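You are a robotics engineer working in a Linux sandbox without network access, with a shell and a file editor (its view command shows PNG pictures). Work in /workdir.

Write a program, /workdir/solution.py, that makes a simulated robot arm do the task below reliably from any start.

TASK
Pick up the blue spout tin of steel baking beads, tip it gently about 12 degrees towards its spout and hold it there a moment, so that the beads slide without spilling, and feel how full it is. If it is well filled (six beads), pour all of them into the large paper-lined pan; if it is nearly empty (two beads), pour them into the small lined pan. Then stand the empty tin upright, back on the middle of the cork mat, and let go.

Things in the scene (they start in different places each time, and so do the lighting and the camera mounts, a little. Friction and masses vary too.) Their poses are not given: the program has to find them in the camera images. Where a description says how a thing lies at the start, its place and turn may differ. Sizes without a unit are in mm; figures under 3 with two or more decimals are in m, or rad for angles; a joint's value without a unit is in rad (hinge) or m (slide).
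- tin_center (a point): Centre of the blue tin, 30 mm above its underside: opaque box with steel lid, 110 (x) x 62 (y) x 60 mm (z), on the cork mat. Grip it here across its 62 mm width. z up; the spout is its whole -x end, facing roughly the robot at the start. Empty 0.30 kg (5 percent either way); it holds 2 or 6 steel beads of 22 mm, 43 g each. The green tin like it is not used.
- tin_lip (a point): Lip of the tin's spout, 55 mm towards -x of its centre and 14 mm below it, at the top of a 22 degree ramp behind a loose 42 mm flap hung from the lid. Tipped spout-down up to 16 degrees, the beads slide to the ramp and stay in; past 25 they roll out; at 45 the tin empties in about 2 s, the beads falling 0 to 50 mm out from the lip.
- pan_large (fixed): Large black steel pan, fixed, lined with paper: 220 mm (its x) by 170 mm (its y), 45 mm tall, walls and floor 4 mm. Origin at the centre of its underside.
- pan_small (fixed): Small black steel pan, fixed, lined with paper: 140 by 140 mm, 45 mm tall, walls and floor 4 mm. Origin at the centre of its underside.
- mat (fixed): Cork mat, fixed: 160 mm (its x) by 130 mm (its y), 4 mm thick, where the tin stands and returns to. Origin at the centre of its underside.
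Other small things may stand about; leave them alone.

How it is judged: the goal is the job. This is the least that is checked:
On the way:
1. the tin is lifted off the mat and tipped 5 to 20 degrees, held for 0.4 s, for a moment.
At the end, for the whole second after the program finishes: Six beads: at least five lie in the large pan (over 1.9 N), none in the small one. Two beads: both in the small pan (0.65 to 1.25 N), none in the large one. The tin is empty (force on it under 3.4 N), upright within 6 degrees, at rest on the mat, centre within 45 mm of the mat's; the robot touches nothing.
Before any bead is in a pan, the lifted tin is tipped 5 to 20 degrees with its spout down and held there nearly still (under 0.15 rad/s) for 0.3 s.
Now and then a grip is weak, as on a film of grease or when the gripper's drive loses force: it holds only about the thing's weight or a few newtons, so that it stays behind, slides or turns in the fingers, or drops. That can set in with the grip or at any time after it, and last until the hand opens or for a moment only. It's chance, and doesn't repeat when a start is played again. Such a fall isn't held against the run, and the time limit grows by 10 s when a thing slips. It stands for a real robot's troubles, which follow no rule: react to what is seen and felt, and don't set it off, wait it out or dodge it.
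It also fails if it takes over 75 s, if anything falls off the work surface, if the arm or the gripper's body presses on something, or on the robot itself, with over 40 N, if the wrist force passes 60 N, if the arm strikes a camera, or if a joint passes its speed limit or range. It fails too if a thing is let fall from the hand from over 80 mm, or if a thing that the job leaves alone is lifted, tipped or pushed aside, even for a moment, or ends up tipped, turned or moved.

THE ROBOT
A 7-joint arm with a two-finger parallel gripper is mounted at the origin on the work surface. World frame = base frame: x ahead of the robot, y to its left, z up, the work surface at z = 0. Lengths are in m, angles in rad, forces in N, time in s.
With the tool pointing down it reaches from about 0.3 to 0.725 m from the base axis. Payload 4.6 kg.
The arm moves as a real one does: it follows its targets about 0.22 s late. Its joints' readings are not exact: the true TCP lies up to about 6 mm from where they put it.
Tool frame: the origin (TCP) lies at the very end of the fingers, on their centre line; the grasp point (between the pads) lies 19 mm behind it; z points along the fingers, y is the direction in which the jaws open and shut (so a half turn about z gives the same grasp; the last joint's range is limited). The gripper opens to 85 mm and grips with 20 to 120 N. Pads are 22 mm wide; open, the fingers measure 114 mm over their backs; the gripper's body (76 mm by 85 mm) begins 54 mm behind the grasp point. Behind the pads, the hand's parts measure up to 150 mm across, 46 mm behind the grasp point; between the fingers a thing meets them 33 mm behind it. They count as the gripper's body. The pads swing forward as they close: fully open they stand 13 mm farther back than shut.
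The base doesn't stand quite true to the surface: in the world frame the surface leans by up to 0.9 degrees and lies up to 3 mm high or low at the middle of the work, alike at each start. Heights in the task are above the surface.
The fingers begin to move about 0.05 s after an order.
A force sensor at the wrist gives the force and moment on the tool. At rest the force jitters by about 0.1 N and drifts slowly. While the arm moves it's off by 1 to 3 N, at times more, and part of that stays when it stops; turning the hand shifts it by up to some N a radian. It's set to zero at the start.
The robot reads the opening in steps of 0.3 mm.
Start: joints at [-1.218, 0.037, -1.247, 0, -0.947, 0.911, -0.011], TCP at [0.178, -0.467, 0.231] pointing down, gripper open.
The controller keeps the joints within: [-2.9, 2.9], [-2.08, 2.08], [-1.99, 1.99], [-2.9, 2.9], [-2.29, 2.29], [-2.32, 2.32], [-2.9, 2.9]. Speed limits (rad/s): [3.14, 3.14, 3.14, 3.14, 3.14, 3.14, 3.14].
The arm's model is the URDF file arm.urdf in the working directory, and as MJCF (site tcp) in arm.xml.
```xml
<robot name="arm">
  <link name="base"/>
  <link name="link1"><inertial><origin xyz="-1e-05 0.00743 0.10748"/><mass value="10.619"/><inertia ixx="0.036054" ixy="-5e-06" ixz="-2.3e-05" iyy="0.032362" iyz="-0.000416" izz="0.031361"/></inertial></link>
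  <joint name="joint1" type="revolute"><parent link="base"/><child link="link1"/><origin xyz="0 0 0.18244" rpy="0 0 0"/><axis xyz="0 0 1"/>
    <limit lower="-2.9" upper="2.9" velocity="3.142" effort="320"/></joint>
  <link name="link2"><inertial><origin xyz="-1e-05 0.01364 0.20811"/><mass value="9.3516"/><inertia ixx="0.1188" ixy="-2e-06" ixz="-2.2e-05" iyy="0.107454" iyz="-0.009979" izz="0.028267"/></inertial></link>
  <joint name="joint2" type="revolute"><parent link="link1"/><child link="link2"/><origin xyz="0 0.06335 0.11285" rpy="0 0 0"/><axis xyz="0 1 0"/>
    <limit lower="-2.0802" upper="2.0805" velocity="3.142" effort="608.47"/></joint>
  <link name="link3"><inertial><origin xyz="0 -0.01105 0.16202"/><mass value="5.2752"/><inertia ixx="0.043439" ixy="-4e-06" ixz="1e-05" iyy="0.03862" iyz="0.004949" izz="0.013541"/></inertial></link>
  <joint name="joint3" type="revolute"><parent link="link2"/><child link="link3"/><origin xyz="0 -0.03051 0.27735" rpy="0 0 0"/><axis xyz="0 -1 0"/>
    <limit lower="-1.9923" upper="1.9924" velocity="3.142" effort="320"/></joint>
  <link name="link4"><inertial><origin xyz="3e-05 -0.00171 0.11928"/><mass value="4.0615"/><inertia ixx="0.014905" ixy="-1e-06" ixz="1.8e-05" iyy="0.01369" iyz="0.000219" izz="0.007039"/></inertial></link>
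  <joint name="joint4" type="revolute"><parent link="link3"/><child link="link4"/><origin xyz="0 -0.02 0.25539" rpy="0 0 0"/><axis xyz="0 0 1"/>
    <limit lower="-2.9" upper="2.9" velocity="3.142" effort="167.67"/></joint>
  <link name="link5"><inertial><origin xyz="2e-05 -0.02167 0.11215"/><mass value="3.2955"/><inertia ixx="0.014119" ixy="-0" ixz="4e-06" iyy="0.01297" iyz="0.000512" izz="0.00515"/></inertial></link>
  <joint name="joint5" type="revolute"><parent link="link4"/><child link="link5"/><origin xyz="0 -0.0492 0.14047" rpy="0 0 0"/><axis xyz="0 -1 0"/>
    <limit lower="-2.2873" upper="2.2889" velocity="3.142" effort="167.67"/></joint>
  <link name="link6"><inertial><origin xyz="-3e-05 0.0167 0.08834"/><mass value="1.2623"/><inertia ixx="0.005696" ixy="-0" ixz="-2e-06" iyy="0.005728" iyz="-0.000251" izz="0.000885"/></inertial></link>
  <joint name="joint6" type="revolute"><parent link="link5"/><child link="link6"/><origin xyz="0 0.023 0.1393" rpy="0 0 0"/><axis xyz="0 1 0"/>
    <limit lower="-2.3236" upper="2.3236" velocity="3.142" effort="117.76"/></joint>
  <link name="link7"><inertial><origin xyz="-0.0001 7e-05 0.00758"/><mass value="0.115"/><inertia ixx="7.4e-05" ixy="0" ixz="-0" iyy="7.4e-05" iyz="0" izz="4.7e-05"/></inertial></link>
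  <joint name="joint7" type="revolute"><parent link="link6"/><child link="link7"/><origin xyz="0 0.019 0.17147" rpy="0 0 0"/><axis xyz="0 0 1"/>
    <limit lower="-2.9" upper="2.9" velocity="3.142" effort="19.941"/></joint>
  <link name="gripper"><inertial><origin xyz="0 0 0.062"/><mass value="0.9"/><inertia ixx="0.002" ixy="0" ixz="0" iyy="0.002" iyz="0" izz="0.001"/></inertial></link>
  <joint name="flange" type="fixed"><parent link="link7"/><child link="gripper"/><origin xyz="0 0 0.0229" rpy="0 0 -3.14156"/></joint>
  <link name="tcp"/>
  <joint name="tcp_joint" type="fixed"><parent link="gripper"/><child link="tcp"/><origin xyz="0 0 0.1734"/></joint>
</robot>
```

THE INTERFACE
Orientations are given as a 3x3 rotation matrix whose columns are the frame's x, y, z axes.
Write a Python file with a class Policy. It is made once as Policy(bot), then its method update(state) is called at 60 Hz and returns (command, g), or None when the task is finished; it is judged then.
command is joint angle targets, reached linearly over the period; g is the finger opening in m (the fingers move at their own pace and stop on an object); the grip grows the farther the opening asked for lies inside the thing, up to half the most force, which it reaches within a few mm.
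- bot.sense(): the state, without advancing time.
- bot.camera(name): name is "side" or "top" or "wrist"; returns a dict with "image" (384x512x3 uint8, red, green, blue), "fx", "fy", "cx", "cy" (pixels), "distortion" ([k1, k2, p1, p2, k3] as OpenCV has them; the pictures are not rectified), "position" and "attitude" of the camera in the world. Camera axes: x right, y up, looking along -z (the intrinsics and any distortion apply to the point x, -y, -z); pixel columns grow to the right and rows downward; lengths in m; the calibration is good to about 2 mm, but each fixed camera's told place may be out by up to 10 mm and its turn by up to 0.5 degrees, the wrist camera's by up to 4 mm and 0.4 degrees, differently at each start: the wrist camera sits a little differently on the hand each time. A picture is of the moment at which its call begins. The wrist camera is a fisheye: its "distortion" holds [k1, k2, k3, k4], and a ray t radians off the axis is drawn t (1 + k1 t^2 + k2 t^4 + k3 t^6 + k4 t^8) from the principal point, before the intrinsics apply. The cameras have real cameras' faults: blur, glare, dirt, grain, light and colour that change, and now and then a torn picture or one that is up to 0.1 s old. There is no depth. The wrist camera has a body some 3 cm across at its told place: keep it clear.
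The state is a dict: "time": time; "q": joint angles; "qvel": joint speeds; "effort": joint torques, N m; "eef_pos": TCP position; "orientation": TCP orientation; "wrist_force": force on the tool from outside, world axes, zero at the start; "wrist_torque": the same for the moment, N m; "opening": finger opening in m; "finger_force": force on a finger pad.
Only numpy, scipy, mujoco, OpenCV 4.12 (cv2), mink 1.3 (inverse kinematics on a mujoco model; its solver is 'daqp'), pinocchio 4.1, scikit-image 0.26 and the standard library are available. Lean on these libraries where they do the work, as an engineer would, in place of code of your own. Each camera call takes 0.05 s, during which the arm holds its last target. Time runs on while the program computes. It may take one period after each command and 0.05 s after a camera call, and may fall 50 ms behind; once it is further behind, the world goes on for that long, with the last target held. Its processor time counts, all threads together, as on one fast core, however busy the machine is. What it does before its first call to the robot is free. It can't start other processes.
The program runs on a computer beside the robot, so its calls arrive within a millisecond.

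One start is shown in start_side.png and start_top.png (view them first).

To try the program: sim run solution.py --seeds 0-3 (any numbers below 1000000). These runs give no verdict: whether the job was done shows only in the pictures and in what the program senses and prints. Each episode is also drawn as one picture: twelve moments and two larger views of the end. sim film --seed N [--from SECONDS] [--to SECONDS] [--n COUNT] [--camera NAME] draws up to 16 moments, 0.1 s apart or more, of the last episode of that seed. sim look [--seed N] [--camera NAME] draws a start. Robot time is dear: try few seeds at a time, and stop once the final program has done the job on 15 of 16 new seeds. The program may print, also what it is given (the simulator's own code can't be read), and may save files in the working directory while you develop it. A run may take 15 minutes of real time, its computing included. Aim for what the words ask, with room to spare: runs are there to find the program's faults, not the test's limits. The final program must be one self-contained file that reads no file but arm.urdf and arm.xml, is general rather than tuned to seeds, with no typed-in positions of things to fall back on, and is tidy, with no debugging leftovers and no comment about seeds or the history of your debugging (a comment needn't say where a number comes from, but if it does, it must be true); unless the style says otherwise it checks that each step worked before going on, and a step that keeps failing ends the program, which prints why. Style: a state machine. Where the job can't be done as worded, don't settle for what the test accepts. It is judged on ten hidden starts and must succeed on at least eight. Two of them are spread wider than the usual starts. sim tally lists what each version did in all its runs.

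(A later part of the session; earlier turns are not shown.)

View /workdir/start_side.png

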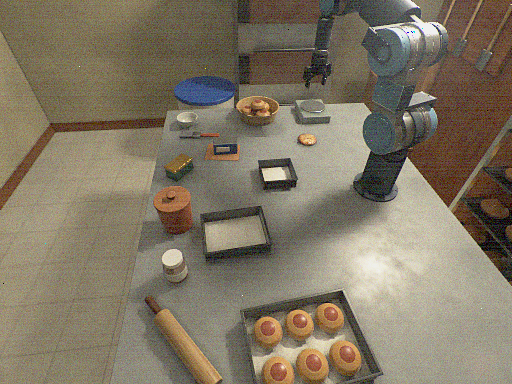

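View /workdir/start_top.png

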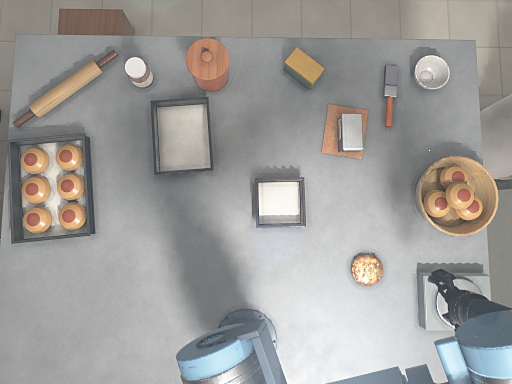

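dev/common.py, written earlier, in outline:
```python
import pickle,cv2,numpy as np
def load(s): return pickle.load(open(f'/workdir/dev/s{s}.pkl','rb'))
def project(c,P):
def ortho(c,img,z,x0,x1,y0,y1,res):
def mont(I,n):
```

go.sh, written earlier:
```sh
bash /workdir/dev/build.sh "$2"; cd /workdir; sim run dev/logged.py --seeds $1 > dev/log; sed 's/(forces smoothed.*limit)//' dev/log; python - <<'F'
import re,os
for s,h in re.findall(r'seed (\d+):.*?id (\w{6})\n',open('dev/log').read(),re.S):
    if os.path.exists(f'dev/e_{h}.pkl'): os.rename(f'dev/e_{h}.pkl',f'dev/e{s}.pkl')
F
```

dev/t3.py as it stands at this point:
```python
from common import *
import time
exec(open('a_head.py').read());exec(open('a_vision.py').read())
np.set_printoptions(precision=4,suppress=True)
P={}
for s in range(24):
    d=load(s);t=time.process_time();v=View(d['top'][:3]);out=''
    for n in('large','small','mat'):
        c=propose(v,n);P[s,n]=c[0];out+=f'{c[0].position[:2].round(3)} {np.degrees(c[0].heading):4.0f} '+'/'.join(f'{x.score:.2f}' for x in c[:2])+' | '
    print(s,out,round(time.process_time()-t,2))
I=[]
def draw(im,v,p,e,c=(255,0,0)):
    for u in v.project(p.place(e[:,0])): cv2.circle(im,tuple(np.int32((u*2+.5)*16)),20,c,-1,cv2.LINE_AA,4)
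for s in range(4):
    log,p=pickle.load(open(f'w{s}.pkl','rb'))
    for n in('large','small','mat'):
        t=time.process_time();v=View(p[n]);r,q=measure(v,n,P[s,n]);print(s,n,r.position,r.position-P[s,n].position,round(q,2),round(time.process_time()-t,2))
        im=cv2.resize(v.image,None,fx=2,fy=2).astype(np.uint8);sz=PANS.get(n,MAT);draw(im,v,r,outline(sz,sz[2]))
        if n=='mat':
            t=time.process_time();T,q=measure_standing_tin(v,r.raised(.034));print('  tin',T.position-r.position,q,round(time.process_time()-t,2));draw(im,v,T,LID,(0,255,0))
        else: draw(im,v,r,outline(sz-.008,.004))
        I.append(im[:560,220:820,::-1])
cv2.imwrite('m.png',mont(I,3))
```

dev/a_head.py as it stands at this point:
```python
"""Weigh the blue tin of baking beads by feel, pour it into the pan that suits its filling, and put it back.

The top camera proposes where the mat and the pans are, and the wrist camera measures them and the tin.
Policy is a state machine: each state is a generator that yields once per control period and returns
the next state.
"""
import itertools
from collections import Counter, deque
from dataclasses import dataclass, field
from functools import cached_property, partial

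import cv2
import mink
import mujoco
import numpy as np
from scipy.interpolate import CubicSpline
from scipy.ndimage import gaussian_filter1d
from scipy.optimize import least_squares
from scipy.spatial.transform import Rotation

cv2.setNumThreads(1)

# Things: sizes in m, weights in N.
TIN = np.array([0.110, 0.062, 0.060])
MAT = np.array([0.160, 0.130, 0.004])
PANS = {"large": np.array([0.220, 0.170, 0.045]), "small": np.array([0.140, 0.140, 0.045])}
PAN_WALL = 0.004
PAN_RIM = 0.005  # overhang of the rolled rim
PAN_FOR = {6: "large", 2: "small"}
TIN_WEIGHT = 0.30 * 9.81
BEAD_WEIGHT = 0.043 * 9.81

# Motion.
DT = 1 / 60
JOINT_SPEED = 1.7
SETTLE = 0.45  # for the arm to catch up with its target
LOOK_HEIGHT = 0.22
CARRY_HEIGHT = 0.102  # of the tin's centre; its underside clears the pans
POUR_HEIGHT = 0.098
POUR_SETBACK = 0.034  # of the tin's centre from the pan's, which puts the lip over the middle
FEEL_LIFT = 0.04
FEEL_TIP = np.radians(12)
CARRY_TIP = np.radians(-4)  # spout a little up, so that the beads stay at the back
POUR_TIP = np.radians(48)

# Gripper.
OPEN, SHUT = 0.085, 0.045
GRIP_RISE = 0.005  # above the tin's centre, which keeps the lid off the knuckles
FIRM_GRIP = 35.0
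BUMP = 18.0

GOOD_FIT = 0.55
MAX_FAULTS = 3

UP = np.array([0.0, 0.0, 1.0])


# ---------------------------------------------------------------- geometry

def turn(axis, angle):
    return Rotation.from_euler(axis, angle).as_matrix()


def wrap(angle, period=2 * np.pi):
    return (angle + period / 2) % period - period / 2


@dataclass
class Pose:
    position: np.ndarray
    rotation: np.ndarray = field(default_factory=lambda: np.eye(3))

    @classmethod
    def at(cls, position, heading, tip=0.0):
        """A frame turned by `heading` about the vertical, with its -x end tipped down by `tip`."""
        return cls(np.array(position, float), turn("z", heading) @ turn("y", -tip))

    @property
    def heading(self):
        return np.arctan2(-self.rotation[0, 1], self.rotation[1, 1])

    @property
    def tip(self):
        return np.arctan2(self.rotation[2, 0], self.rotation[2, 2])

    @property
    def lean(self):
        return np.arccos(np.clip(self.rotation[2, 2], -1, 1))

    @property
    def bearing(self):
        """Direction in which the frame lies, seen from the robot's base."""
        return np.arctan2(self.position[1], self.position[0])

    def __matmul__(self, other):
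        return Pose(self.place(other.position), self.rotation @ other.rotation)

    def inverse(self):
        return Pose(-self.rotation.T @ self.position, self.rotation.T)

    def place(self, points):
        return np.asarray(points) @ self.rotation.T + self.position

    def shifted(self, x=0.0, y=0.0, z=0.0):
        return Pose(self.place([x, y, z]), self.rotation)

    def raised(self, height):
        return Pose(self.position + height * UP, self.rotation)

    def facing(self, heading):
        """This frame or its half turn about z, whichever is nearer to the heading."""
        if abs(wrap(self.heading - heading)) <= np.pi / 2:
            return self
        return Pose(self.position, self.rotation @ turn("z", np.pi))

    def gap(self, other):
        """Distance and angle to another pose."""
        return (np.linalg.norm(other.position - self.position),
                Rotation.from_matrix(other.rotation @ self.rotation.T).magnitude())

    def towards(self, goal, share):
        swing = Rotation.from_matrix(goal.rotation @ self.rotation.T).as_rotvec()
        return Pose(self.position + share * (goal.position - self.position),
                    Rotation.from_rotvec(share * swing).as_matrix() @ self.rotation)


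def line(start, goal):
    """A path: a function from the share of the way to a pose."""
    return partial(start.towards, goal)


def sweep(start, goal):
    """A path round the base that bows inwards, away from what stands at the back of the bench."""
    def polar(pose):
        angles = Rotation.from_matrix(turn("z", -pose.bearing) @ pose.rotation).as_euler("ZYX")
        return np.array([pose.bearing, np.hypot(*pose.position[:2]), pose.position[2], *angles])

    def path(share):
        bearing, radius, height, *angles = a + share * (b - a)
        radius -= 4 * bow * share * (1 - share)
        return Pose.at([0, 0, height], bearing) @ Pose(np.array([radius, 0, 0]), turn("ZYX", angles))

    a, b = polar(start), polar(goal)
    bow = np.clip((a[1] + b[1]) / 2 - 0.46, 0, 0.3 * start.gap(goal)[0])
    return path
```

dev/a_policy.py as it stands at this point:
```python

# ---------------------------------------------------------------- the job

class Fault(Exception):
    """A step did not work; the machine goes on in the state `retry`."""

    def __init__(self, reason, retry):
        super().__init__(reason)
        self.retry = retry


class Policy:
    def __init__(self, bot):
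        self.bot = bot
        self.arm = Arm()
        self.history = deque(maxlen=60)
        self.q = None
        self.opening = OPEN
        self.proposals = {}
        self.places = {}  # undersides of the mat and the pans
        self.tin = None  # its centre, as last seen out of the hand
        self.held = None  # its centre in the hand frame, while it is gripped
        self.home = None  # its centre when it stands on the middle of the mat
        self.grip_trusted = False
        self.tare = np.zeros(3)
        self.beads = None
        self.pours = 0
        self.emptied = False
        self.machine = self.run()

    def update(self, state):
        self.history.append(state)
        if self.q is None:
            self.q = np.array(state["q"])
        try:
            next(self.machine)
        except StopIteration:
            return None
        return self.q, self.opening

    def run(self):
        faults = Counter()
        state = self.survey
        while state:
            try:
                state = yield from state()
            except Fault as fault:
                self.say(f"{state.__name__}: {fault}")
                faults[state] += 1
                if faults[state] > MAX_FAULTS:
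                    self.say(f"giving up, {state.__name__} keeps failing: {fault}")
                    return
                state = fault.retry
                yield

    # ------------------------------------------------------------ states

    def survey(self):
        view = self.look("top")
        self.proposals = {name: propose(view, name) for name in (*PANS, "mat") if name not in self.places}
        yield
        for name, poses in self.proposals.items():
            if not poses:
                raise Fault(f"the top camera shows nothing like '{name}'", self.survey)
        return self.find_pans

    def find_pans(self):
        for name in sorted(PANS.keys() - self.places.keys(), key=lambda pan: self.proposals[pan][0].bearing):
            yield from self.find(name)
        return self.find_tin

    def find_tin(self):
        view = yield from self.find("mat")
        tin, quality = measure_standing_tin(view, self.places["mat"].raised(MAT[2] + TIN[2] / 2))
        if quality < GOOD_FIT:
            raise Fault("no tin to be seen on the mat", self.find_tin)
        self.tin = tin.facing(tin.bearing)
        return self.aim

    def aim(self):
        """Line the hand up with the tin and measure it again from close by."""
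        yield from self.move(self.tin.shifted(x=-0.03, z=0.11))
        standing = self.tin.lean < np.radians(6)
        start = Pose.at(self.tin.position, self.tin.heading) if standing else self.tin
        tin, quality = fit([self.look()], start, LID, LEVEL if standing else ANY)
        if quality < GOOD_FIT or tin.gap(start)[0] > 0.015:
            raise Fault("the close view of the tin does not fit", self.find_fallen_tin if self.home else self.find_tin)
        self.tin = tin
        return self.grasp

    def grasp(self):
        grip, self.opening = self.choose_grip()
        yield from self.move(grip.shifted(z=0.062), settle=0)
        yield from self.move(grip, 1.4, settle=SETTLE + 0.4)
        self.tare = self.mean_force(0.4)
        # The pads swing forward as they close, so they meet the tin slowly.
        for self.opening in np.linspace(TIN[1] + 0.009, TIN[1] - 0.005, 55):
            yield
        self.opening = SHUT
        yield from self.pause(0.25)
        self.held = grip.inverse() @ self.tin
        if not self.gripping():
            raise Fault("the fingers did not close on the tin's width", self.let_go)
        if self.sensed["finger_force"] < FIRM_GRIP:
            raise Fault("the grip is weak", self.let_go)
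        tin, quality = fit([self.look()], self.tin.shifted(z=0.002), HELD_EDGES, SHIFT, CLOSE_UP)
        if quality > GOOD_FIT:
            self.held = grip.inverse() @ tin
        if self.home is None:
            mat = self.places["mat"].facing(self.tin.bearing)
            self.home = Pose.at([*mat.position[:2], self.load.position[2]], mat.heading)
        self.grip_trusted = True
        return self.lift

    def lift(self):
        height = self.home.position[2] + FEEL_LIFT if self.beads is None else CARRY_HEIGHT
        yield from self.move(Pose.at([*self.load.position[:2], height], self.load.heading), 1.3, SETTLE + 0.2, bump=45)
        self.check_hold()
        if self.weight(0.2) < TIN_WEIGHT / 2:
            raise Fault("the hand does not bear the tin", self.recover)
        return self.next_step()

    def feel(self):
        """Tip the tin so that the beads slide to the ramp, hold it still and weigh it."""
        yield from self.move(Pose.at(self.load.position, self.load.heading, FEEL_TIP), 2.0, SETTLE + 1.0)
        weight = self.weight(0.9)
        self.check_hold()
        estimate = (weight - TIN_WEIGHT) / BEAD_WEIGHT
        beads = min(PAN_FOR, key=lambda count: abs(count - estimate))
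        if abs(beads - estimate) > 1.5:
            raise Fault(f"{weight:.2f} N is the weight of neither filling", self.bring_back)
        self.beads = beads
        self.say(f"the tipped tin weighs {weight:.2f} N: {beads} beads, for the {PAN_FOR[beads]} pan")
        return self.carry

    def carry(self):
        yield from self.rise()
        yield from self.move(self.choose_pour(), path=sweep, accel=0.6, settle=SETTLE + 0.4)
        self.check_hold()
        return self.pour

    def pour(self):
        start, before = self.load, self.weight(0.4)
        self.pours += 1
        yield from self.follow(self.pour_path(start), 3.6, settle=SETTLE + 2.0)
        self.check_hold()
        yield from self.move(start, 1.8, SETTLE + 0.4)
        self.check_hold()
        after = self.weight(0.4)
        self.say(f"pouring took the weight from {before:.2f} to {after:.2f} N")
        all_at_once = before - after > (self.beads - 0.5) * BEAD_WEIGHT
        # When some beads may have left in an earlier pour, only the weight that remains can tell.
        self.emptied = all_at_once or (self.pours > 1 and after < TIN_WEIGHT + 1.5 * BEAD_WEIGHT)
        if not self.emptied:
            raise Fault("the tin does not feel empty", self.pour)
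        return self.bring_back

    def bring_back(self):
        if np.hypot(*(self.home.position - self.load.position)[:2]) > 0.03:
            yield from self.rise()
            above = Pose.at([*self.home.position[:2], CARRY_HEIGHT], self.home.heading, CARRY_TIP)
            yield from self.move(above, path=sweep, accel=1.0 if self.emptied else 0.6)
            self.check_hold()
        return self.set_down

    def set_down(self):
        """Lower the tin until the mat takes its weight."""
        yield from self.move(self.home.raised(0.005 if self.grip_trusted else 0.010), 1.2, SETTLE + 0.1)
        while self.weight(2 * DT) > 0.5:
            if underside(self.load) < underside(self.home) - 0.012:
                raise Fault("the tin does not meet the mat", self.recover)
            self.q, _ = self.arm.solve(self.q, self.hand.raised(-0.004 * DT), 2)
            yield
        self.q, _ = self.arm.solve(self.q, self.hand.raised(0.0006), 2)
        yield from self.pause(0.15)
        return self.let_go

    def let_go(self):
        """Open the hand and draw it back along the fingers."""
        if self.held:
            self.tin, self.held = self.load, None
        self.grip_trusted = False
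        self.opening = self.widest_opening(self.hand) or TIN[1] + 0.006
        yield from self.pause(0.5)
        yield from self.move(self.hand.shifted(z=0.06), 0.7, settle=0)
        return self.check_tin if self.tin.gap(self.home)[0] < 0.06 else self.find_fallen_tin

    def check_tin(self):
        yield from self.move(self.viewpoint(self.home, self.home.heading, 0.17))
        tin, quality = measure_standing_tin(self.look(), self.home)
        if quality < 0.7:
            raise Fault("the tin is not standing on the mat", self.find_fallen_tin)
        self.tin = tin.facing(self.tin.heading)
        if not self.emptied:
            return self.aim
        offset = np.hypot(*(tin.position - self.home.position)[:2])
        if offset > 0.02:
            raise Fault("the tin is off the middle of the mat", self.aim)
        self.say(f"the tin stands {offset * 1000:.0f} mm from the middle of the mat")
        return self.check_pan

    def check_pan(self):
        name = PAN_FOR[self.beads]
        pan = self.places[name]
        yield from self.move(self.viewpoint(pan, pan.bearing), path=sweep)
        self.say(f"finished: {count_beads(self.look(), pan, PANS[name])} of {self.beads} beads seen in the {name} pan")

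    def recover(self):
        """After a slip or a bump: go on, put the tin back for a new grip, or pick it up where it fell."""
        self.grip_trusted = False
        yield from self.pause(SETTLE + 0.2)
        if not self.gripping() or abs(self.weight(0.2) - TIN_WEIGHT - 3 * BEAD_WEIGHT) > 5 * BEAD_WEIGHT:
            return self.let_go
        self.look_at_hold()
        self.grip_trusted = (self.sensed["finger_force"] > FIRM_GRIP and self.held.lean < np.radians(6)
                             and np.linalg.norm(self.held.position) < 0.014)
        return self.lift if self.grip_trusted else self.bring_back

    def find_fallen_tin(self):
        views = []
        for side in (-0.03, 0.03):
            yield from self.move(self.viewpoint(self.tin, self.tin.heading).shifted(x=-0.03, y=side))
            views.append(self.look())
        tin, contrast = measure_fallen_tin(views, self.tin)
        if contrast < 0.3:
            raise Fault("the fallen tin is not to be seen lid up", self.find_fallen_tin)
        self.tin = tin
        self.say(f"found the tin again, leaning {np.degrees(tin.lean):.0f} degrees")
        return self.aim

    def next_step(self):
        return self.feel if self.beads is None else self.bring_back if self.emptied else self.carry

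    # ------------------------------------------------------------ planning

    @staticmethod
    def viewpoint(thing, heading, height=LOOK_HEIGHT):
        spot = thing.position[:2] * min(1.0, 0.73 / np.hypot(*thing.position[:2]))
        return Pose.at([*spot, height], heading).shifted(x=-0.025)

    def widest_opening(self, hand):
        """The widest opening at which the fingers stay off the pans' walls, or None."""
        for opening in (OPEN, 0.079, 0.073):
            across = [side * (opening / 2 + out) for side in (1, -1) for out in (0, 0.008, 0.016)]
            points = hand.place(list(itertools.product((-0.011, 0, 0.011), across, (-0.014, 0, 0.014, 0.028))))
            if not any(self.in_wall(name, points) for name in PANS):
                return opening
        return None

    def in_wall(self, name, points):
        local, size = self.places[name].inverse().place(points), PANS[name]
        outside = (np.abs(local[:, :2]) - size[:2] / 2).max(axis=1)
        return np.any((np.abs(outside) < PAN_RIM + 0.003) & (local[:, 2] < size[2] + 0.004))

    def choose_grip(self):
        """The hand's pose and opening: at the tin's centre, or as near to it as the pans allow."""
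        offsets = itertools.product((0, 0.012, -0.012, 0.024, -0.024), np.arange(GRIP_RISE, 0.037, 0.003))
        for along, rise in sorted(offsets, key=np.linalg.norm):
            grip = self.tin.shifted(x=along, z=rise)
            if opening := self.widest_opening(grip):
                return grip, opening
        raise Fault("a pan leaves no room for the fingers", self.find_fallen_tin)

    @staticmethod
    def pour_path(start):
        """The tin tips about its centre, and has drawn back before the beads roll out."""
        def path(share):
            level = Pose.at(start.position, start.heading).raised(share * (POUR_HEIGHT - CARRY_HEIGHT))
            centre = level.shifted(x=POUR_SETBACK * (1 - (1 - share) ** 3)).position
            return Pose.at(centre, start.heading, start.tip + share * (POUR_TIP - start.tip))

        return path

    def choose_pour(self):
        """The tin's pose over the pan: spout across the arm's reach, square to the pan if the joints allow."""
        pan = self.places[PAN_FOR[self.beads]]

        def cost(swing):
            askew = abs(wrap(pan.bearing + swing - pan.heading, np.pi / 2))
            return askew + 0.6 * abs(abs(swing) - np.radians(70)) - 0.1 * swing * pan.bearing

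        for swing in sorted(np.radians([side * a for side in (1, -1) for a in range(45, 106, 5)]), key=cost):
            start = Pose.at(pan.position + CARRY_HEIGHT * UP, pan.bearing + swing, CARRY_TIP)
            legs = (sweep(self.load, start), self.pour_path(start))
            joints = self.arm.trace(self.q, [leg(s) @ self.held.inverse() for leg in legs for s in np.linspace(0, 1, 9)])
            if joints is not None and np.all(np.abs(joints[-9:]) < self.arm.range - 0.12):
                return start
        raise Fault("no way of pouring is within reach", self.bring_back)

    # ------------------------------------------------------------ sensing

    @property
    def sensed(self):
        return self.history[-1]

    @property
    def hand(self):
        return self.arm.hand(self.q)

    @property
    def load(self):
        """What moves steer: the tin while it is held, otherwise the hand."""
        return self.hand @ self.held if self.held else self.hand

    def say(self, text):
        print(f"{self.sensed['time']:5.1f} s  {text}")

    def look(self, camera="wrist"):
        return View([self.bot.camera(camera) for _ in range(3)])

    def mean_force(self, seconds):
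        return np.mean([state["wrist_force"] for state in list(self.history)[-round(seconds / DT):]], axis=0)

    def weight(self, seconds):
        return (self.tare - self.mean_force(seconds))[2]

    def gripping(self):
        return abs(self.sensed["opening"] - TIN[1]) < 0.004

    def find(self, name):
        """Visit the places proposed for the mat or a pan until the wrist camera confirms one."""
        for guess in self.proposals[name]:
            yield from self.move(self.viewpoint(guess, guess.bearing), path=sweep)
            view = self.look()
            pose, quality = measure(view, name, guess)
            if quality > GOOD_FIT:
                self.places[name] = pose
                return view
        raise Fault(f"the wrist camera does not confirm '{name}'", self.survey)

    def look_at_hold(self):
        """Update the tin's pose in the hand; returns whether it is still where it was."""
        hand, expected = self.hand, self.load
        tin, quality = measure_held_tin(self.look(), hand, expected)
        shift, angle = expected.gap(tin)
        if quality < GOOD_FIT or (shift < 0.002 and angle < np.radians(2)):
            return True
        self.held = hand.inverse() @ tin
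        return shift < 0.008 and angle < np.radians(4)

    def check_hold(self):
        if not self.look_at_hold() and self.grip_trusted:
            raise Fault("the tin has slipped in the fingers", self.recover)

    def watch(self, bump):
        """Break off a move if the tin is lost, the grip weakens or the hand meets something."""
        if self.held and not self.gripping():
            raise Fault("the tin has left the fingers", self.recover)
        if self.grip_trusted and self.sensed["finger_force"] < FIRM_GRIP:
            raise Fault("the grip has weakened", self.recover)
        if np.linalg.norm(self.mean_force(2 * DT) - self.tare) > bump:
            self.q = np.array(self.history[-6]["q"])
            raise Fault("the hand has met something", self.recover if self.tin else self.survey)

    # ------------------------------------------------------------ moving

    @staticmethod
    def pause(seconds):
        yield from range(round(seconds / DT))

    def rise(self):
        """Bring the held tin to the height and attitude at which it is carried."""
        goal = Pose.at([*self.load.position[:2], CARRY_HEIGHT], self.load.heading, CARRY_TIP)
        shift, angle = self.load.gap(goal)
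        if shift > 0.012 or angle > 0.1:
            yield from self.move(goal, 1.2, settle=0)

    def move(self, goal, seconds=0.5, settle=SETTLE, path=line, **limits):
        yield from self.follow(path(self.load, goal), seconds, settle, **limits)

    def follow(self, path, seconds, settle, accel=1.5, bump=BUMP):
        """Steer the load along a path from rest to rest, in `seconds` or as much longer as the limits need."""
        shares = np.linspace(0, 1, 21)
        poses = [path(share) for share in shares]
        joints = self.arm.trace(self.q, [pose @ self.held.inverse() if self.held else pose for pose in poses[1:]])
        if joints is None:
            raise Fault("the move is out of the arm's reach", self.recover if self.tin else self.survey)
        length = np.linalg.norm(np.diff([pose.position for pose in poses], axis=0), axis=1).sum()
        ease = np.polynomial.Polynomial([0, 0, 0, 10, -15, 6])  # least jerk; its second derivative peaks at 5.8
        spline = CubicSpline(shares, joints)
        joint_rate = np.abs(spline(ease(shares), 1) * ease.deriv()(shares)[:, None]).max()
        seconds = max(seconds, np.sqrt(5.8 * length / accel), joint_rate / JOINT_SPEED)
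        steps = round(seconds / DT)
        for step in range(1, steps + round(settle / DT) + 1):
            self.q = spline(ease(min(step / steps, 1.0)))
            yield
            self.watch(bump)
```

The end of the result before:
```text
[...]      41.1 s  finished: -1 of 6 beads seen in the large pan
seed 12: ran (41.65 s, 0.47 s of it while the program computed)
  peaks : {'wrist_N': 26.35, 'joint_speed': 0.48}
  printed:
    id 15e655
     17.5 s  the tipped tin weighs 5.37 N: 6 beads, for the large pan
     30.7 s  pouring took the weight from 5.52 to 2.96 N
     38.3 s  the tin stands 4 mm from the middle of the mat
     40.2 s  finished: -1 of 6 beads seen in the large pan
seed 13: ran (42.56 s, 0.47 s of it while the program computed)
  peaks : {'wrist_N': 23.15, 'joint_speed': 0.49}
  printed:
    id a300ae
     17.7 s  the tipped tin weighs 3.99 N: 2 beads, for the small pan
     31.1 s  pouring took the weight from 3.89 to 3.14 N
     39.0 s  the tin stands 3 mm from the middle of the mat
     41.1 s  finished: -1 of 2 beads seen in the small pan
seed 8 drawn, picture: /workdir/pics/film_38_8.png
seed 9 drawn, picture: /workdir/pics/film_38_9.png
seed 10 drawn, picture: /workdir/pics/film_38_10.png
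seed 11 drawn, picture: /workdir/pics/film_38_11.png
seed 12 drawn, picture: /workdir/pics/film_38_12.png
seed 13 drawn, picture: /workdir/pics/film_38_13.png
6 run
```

```bash
cd /workdir/dev; cat >> common.py <<'E'
def ep(s): return pickle.load(open(f'/workdir/dev/e{s}.pkl','rb'))
def traces(s,a=0,b=99,h=150):
    log=[l for l in ep(s)[0] if a<l['time']<b];g=lambda k:np.array([l[k] for l in log]);t=g('time')
    m=[(l['time'],l['tag']) for k,l in zip(log,log[1:]) if k['tag']!=l['tag']]
    return [plot(t,g('wrist_force'),f'{s} F',h=h,marks=m),plot(t,np.c_[g('opening')*1e3,g('finger_force')],'',h=80)]
E
python - <<'E'
from common import *
cv2.imwrite('m.png',np.vstack(sum([traces(s,8) for s in range(8,14)],[])))
cv2.imwrite('m2.png',mont([cv2.resize(ep(s)[1][-1]['frames'][0]['image'][20:290,120:400,::-1],None,fx=1.8,fy=1.8) for s in range(8,14)],3))
E
```

View /workdir/dev/m.png

View /workdir/dev/m2.png

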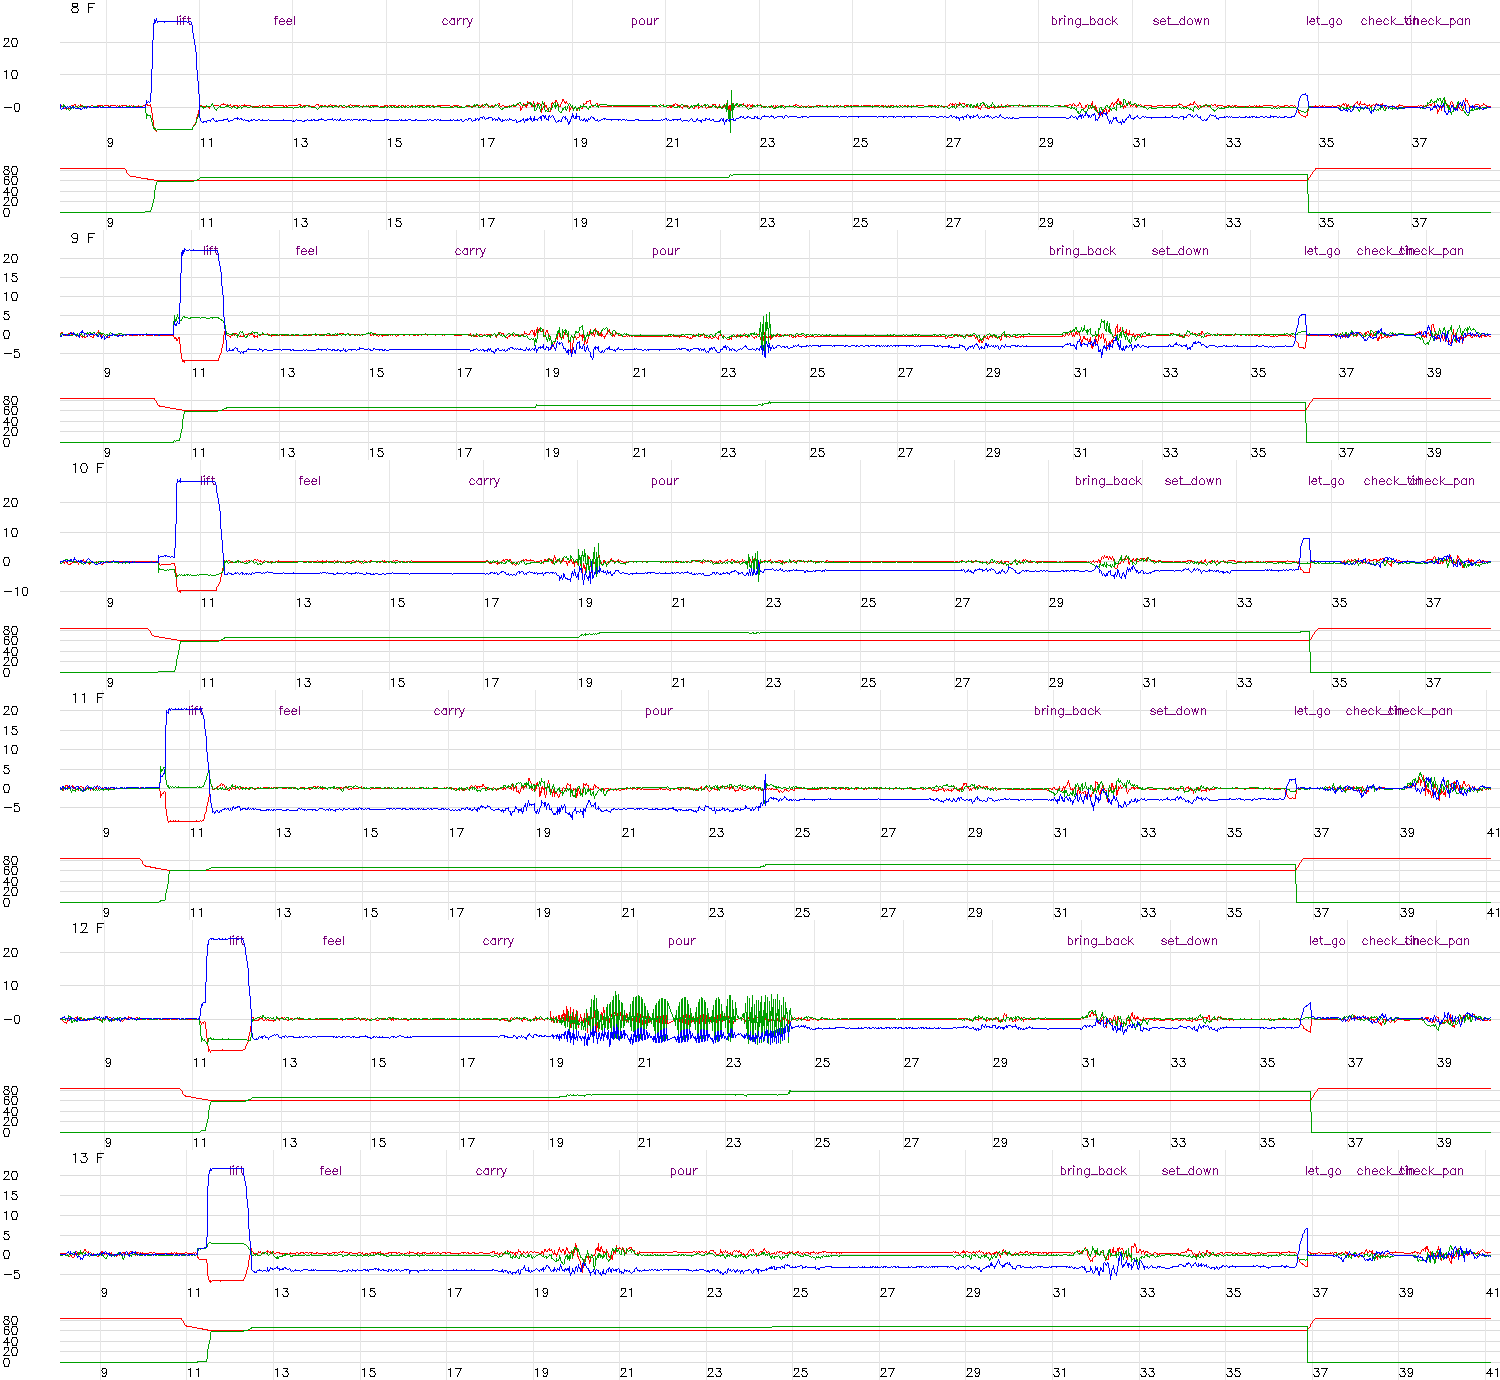

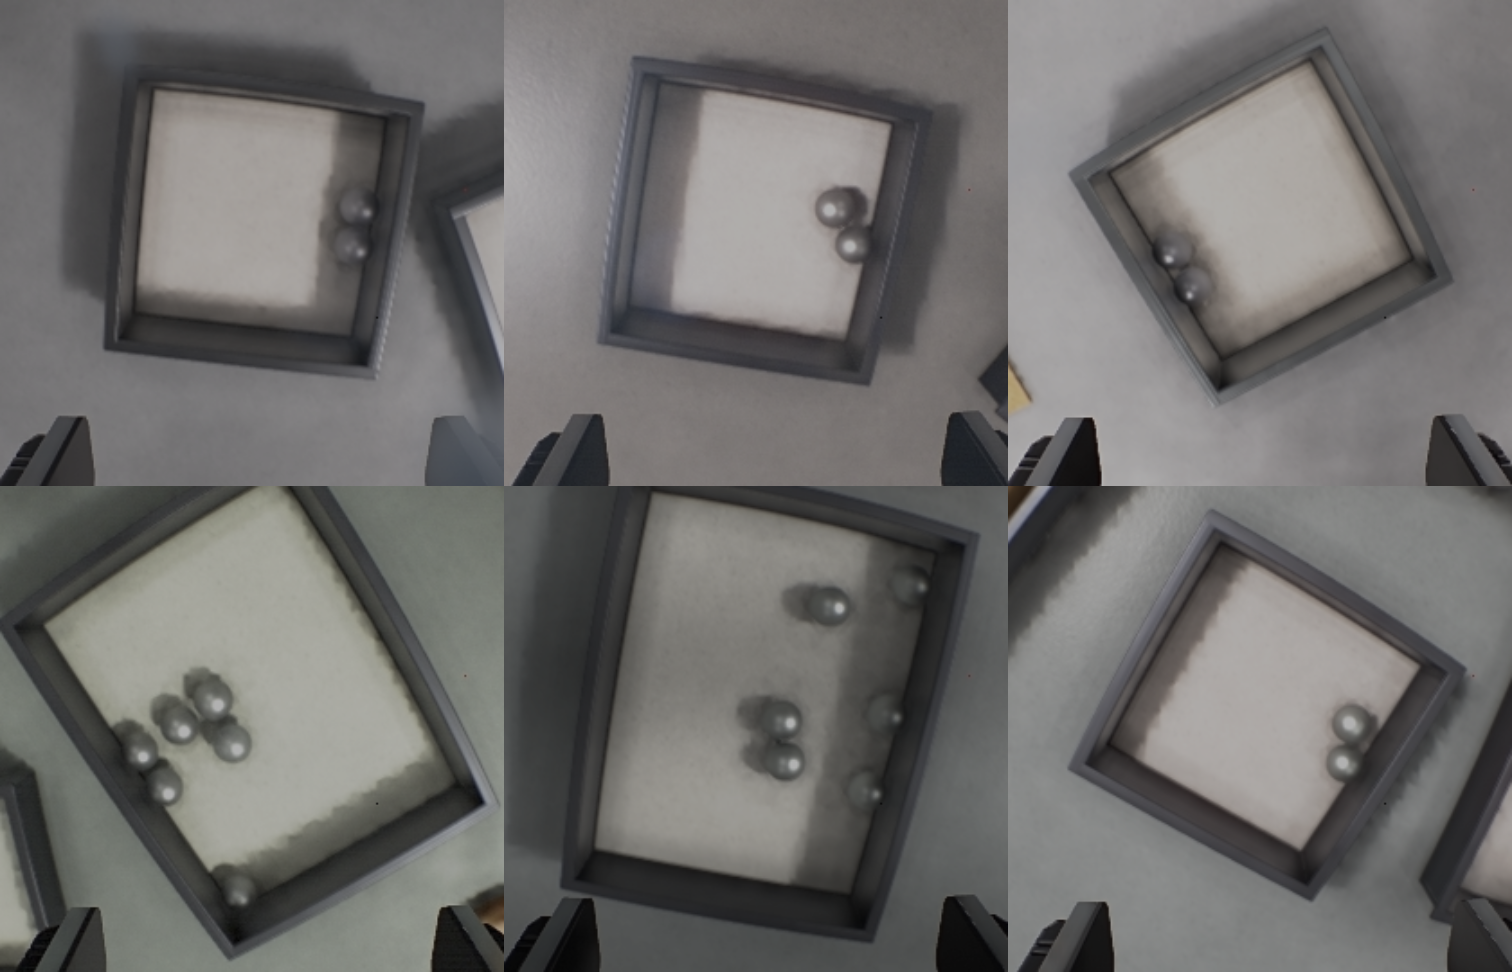

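```bash
cd /workdir/dev; python - <<'E'
s=open('a_vision.py').read()
s=s.replace('''    return -1
''','''    """The number of beads in a pan, by the highlight that each one shows."""
    plan = Plan(view, pan.raised(0.024), size[0] / 2, 0.001)
    grey = cv2.GaussianBlur(cv2.medianBlur(plan.grey, 3), (0, 0), 0.7)
    shine = grey / cv2.morphologyEx(grey, cv2.MORPH_OPEN, np.ones((9, 9)))
    ring = cv2.circle(np.zeros((13, 13), np.uint8), (6, 6), 6, 1)
    shine = grey / cv2.dilate(grey, ring)
    spots = peak_local_max(shine, min_distance=10, threshold_abs=1.12, exclude_border=False)
    print(shine[tuple(peak_local_max(shine, min_distance=10,exclude_border=False).T)][:8].round(2)) #DEV
    return int(np.all(np.abs(spots * plan.step - plan.reach) < size[:2] / 2 - PAN_WALL, axis=1).sum())
''').replace('''    shine = grey / cv2.morphologyEx(grey, cv2.MORPH_OPEN, np.ones((9, 9)))\n''','')
open('a_vision.py','w').write(s)
h=open('a_head.py').read().replace("import Rotation\n","import Rotation\nfrom skimage.feature import peak_local_max\n");open('a_head.py','w').write(h)
p=open('a_policy.py').read()
a=p.index("        # The pads swing");b=p.index("        if not self.gripping():")
p=p[:a]+'''        for self.opening in np.linspace(TIN[1] + 0.009, TIN[1] + 0.001, 25):
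            yield
        # The pads swing forward as they squeeze, so the hand gives way instead of pressing the tin down.
        for self.opening in np.linspace(TIN[1] + 0.001, TIN[1] - 0.004, 45):
            self.nudge(0.003 * DT)
            yield
        self.opening = SHUT
        yield from self.pause(0.25)
        self.held = self.hand.inverse() @ self.tin
'''+p[b:]
p=p.replace("grip.inverse() @ tin","self.hand.inverse() @ tin")
p=p.replace("self.q, _ = self.arm.solve(self.q, self.hand.raised(-0.004 * DT), 2)","self.nudge(-0.004 * DT)").replace("self.q, _ = self.arm.solve(self.q, self.hand.raised(0.0006), 2)","self.nudge(0.0006)")
p=p.replace('''    def rise(self''','''    def nudge(self, height):
        self.q, _ = self.arm.solve(self.q, self.hand.raised(height), 2)

    def rise(self''')
p=p.replace('''        return np.mean([state["wrist_force"] for state in list(self.history)[-round(seconds / DT):]], axis=0)''','''        forces = [state["wrist_force"] for state in self.history][-round(seconds / DT):]
        return np.average(forces, axis=0, weights=np.hamming(len(forces)))''')
open('a_policy.py','w').write(p)
E
cat > env.py <<'E'
from common import *
import time
for f in('a_head','a_vision','a_arm'): exec(open(f'/workdir/dev/{f}.py').read())
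np.set_printoptions(precision=3,suppress=True,linewidth=200)
def draw(im,v,p,e,c=(255,0,0)):
    for u in v.project(p.place(e[:,0])): cv2.circle(im,tuple(np.int32(u*16)),16,c,-1,cv2.LINE_AA,4)
def P(d): return d and Pose(d['position'],d['rotation'])
E
python - <<'E'
from env import *
for s in range(8,14):
    log,pics,pl,b=ep(s);n=PAN_FOR[b];print(s,b,count_beads(View(pics[-1]['frames']),P(pl[n]),PANS[n]))
    print('   ',[(P(p['held']).position[[0,2]]*1e3).round(0).tolist()+[round(np.degrees(P(p['held']).tip))] for p in pics if p['held']])
E
bash go.sh 14-19 "{14:('feel',2.2,.066,.5),15:('carry',2.6,.066,.5),16:('pour',4.5,.066,.5),17:('pour',1.7,.066,.5),18:('pour',0.2,.066,.5),19:('bring_back',0.7,.066,.5)}"
```

```text
[1.23 1.18 1.06 1.04 1.02 1.02 1.02 1.01]
8 2 2
    [[0.0, -5.0, 0], [1.0, -5.0, 0], [2.0, -7.0, 3], [2.0, -7.0, 3], [2.0, -7.0, 3], [2.0, -7.0, 3], [2.0, -7.0, 3]]
[1.45 1.39 1.03 1.02 1.01 1.01 1.01 1.01]
9 2 2
    [[0.0, -5.0, 0], [0.0, -4.0, 0], [2.0, -7.0, 3], [2.0, -7.0, 3], [3.0, -8.0, 5], [1.0, -6.0, 2], [1.0, -6.0, 2]]
[1.37 1.15 1.03 1.02 1.02 1.02 1.01 1.01]
10 2 2
    [[0.0, -5.0, 0], [0.0, -2.0, 0], [2.0, -4.0, 2], [2.0, -4.0, 2], [3.0, -2.0, 2], [3.0, -2.0, 2], [4.0, 0.0, -1]]
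[1.52 1.46 1.36 1.34 1.33 1.22 1.02 1.02]
11 6 6
    [[0.0, -5.0, 0], [0.0, -4.0, 0], [0.0, -4.0, 0], [0.0, -4.0, 0], [0.0, -4.0, 0], [0.0, -4.0, 0], [0.0, -4.0, 0]]
[1.61 1.6  1.53 1.22 1.21 1.16 1.08 1.03]
12 6 6
    [[0.0, -5.0, 0], [1.0, -5.0, 0], [2.0, -7.0, 2], [2.0, -7.0, 2], [2.0, -7.0, 2], [2.0, -7.0, 2], [2.0, -7.0, 2]]
[1.29 1.19 1.12 1.05 1.04 1.03 1.03 1.02]
13 2 3
    [[0.0, -5.0, 0], [0.0, -5.0, 0], [2.0, -8.0, 3], [2.0, -8.0, 3], [2.0, -8.0, 3], [2.0, -8.0, 3], [2.0, -8.0, 3]]
seed 14: ran (53.88 s, 0.67 s of it while the program computed)
  peaks : {'wrist_N': 24.89, 'joint_speed': 0.5}
  printed:
    id b350db
    inject ('feel', 2.2, 0.066, 0.5)
    injected 16.27
     16.3 s  feel: the grip has weakened
     30.4 s  the tipped tin weighs 4.12 N: 2 beads, for the small pan
     43.2 s  pouring took the weight from 3.97 to 3.26 N
     50.6 s  the tin stands 4 mm from the middle of the mat
     52.3 s  finished: 2 of 2 beads seen in the small pan
seed 15: stopped at 75.00 s: out of time (75.0 s, 3.02 s of it while the program computed)
  peaks : {'wrist_N': 41.01, 'joint_speed': 0.48}
  printed:
    id edfb4a
    inject ('carry', 2.6, 0.066, 0.5)
     16.7 s  the tipped tin weighs 5.61 N: 6 beads, for the large pan
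    injected 19.31
     19.4 s  carry: the grip has weakened
     23.4 s  found the tin again, leaning 11 degrees
     42.6 s  pour: the tin has slipped in the fingers
     47.1 s  found the tin again, leaning 2 degrees
     57.5 s  carry: the tin has slipped in the fingers
     70.9 s  pouring took the weight from 3.07 to 3.16 N
seed 16: ran (64.63 s, 1.58 s of it while the program computed)
  peaks : {'wrist_N': 18.38, 'joint_speed': 0.52}
  printed:
    id dd77b7
    inject ('pour', 4.5, 0.066, 0.5)
     18.0 s  the tipped tin weighs 3.78 N: 2 beads, for the small pan
    injected 27.36
     27.4 s  pour: the grip has weakened
     31.7 s  found the tin again, leaning 30 degrees
     52.0 s  pouring took the weight from 3.22 to 3.16 N
     60.7 s  the tin stands 4 mm from the middle of the mat
     63.0 s  finished: 2 of 2 beads seen in the small pan
seed 17: ran (74.63 s, 2.69 s of it while the program computed)
  peaks : {'wrist_N': 37.25, 'joint_speed': 0.38}
  printed:
    id e67a15
    inject ('pour', 1.7, 0.066, 0.5)
     16.6 s  the tipped tin weighs 5.65 N: 6 beads, for the large pan
    injected 22.79
     22.9 s  pour: the grip has weakened
     26.8 s  found the tin again, leaning 25 degrees
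     35.4 s  lift: the tin has slipped in the fingers
     48.3 s  set_down: the tin does not meet the mat
     56.6 s  set_down: the tin does not meet the mat
     64.9 s  set_down: the tin does not meet the mat
     73.2 s  set_down: the tin does not meet the mat
     73.2 s  giving up, set_down keeps failing: the tin does not meet the mat
seed 18: ran (57.57 s, 1.52 s of it while the program computed)
  peaks : {'wrist_N': 14.08, 'joint_speed': 0.52}
  printed:
    id a2ae8e
    inject ('pour', 0.2, 0.066, 0.5)
     16.9 s  the tipped tin weighs 4.01 N: 2 beads, for the small pan
    injected 21.43
     21.5 s  pour: the grip has weakened
     25.5 s  found the tin again, leaning 2 degrees
     45.7 s  pouring took the weight from 3.87 to 3.01 N
     54.0 s  the tin stands 4 mm from the middle of the mat
     56.0 s  finished: 2 of 2 beads seen in the small pan
seed 19: stopped at 13.05 s: the program stopped with an error, or used up its computing time (13.05 s, 0.35 s of it while the program computed)
  peaks : {'wrist_N': 19.16, 'joint_speed': 0.49}
  printed:
    Traceback (most recent call last):
      File "/workdir/dev/logged.py", line 889, in update
        r=super().update(st);n=s.state_name()
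      File "/workdir/dev/logged.py", line 509, in update
        next(self.machine)
        ~~~~^^^^^^^^^^^^^^
      File "/workdir/dev/logged.py", line 519, in run
        state = yield from state()
                ^^^^^^^^^^^^^^^^^^
      File "/workdir/dev/logged.py", line 662, in let_go
        return self.check_tin if self.tin.gap(self.home)[0] < 0.06 else self.find_fallen_tin
                                 ~~~~~~~~~~~~^^^^^^^^^^^
      File "/workdir/dev/logged.py", line 119, in gap
        return (np.linalg.norm(other.position - self.position),
                               ^^^^^^^^^^^^^^
    AttributeError: 'NoneType' object has no attribute 'position'
    id e772eb
    inject ('bring_back', 0.7, 0.066, 0.5)
     11.8 s  grasp: the grip is weak
seed 14 drawn, picture: /workdir/pics/film_44_14.png
seed 15 drawn, picture: /workdir/pics/film_44_15.png
seed 16 drawn, picture: /workdir/pics/film_44_16.png
seed 17 drawn, picture: /workdir/pics/film_44_17.png
seed 18 drawn, picture: /workdir/pics/film_44_18.png
seed 19 drawn, picture: /workdir/pics/film_44_19.png
6 run
```

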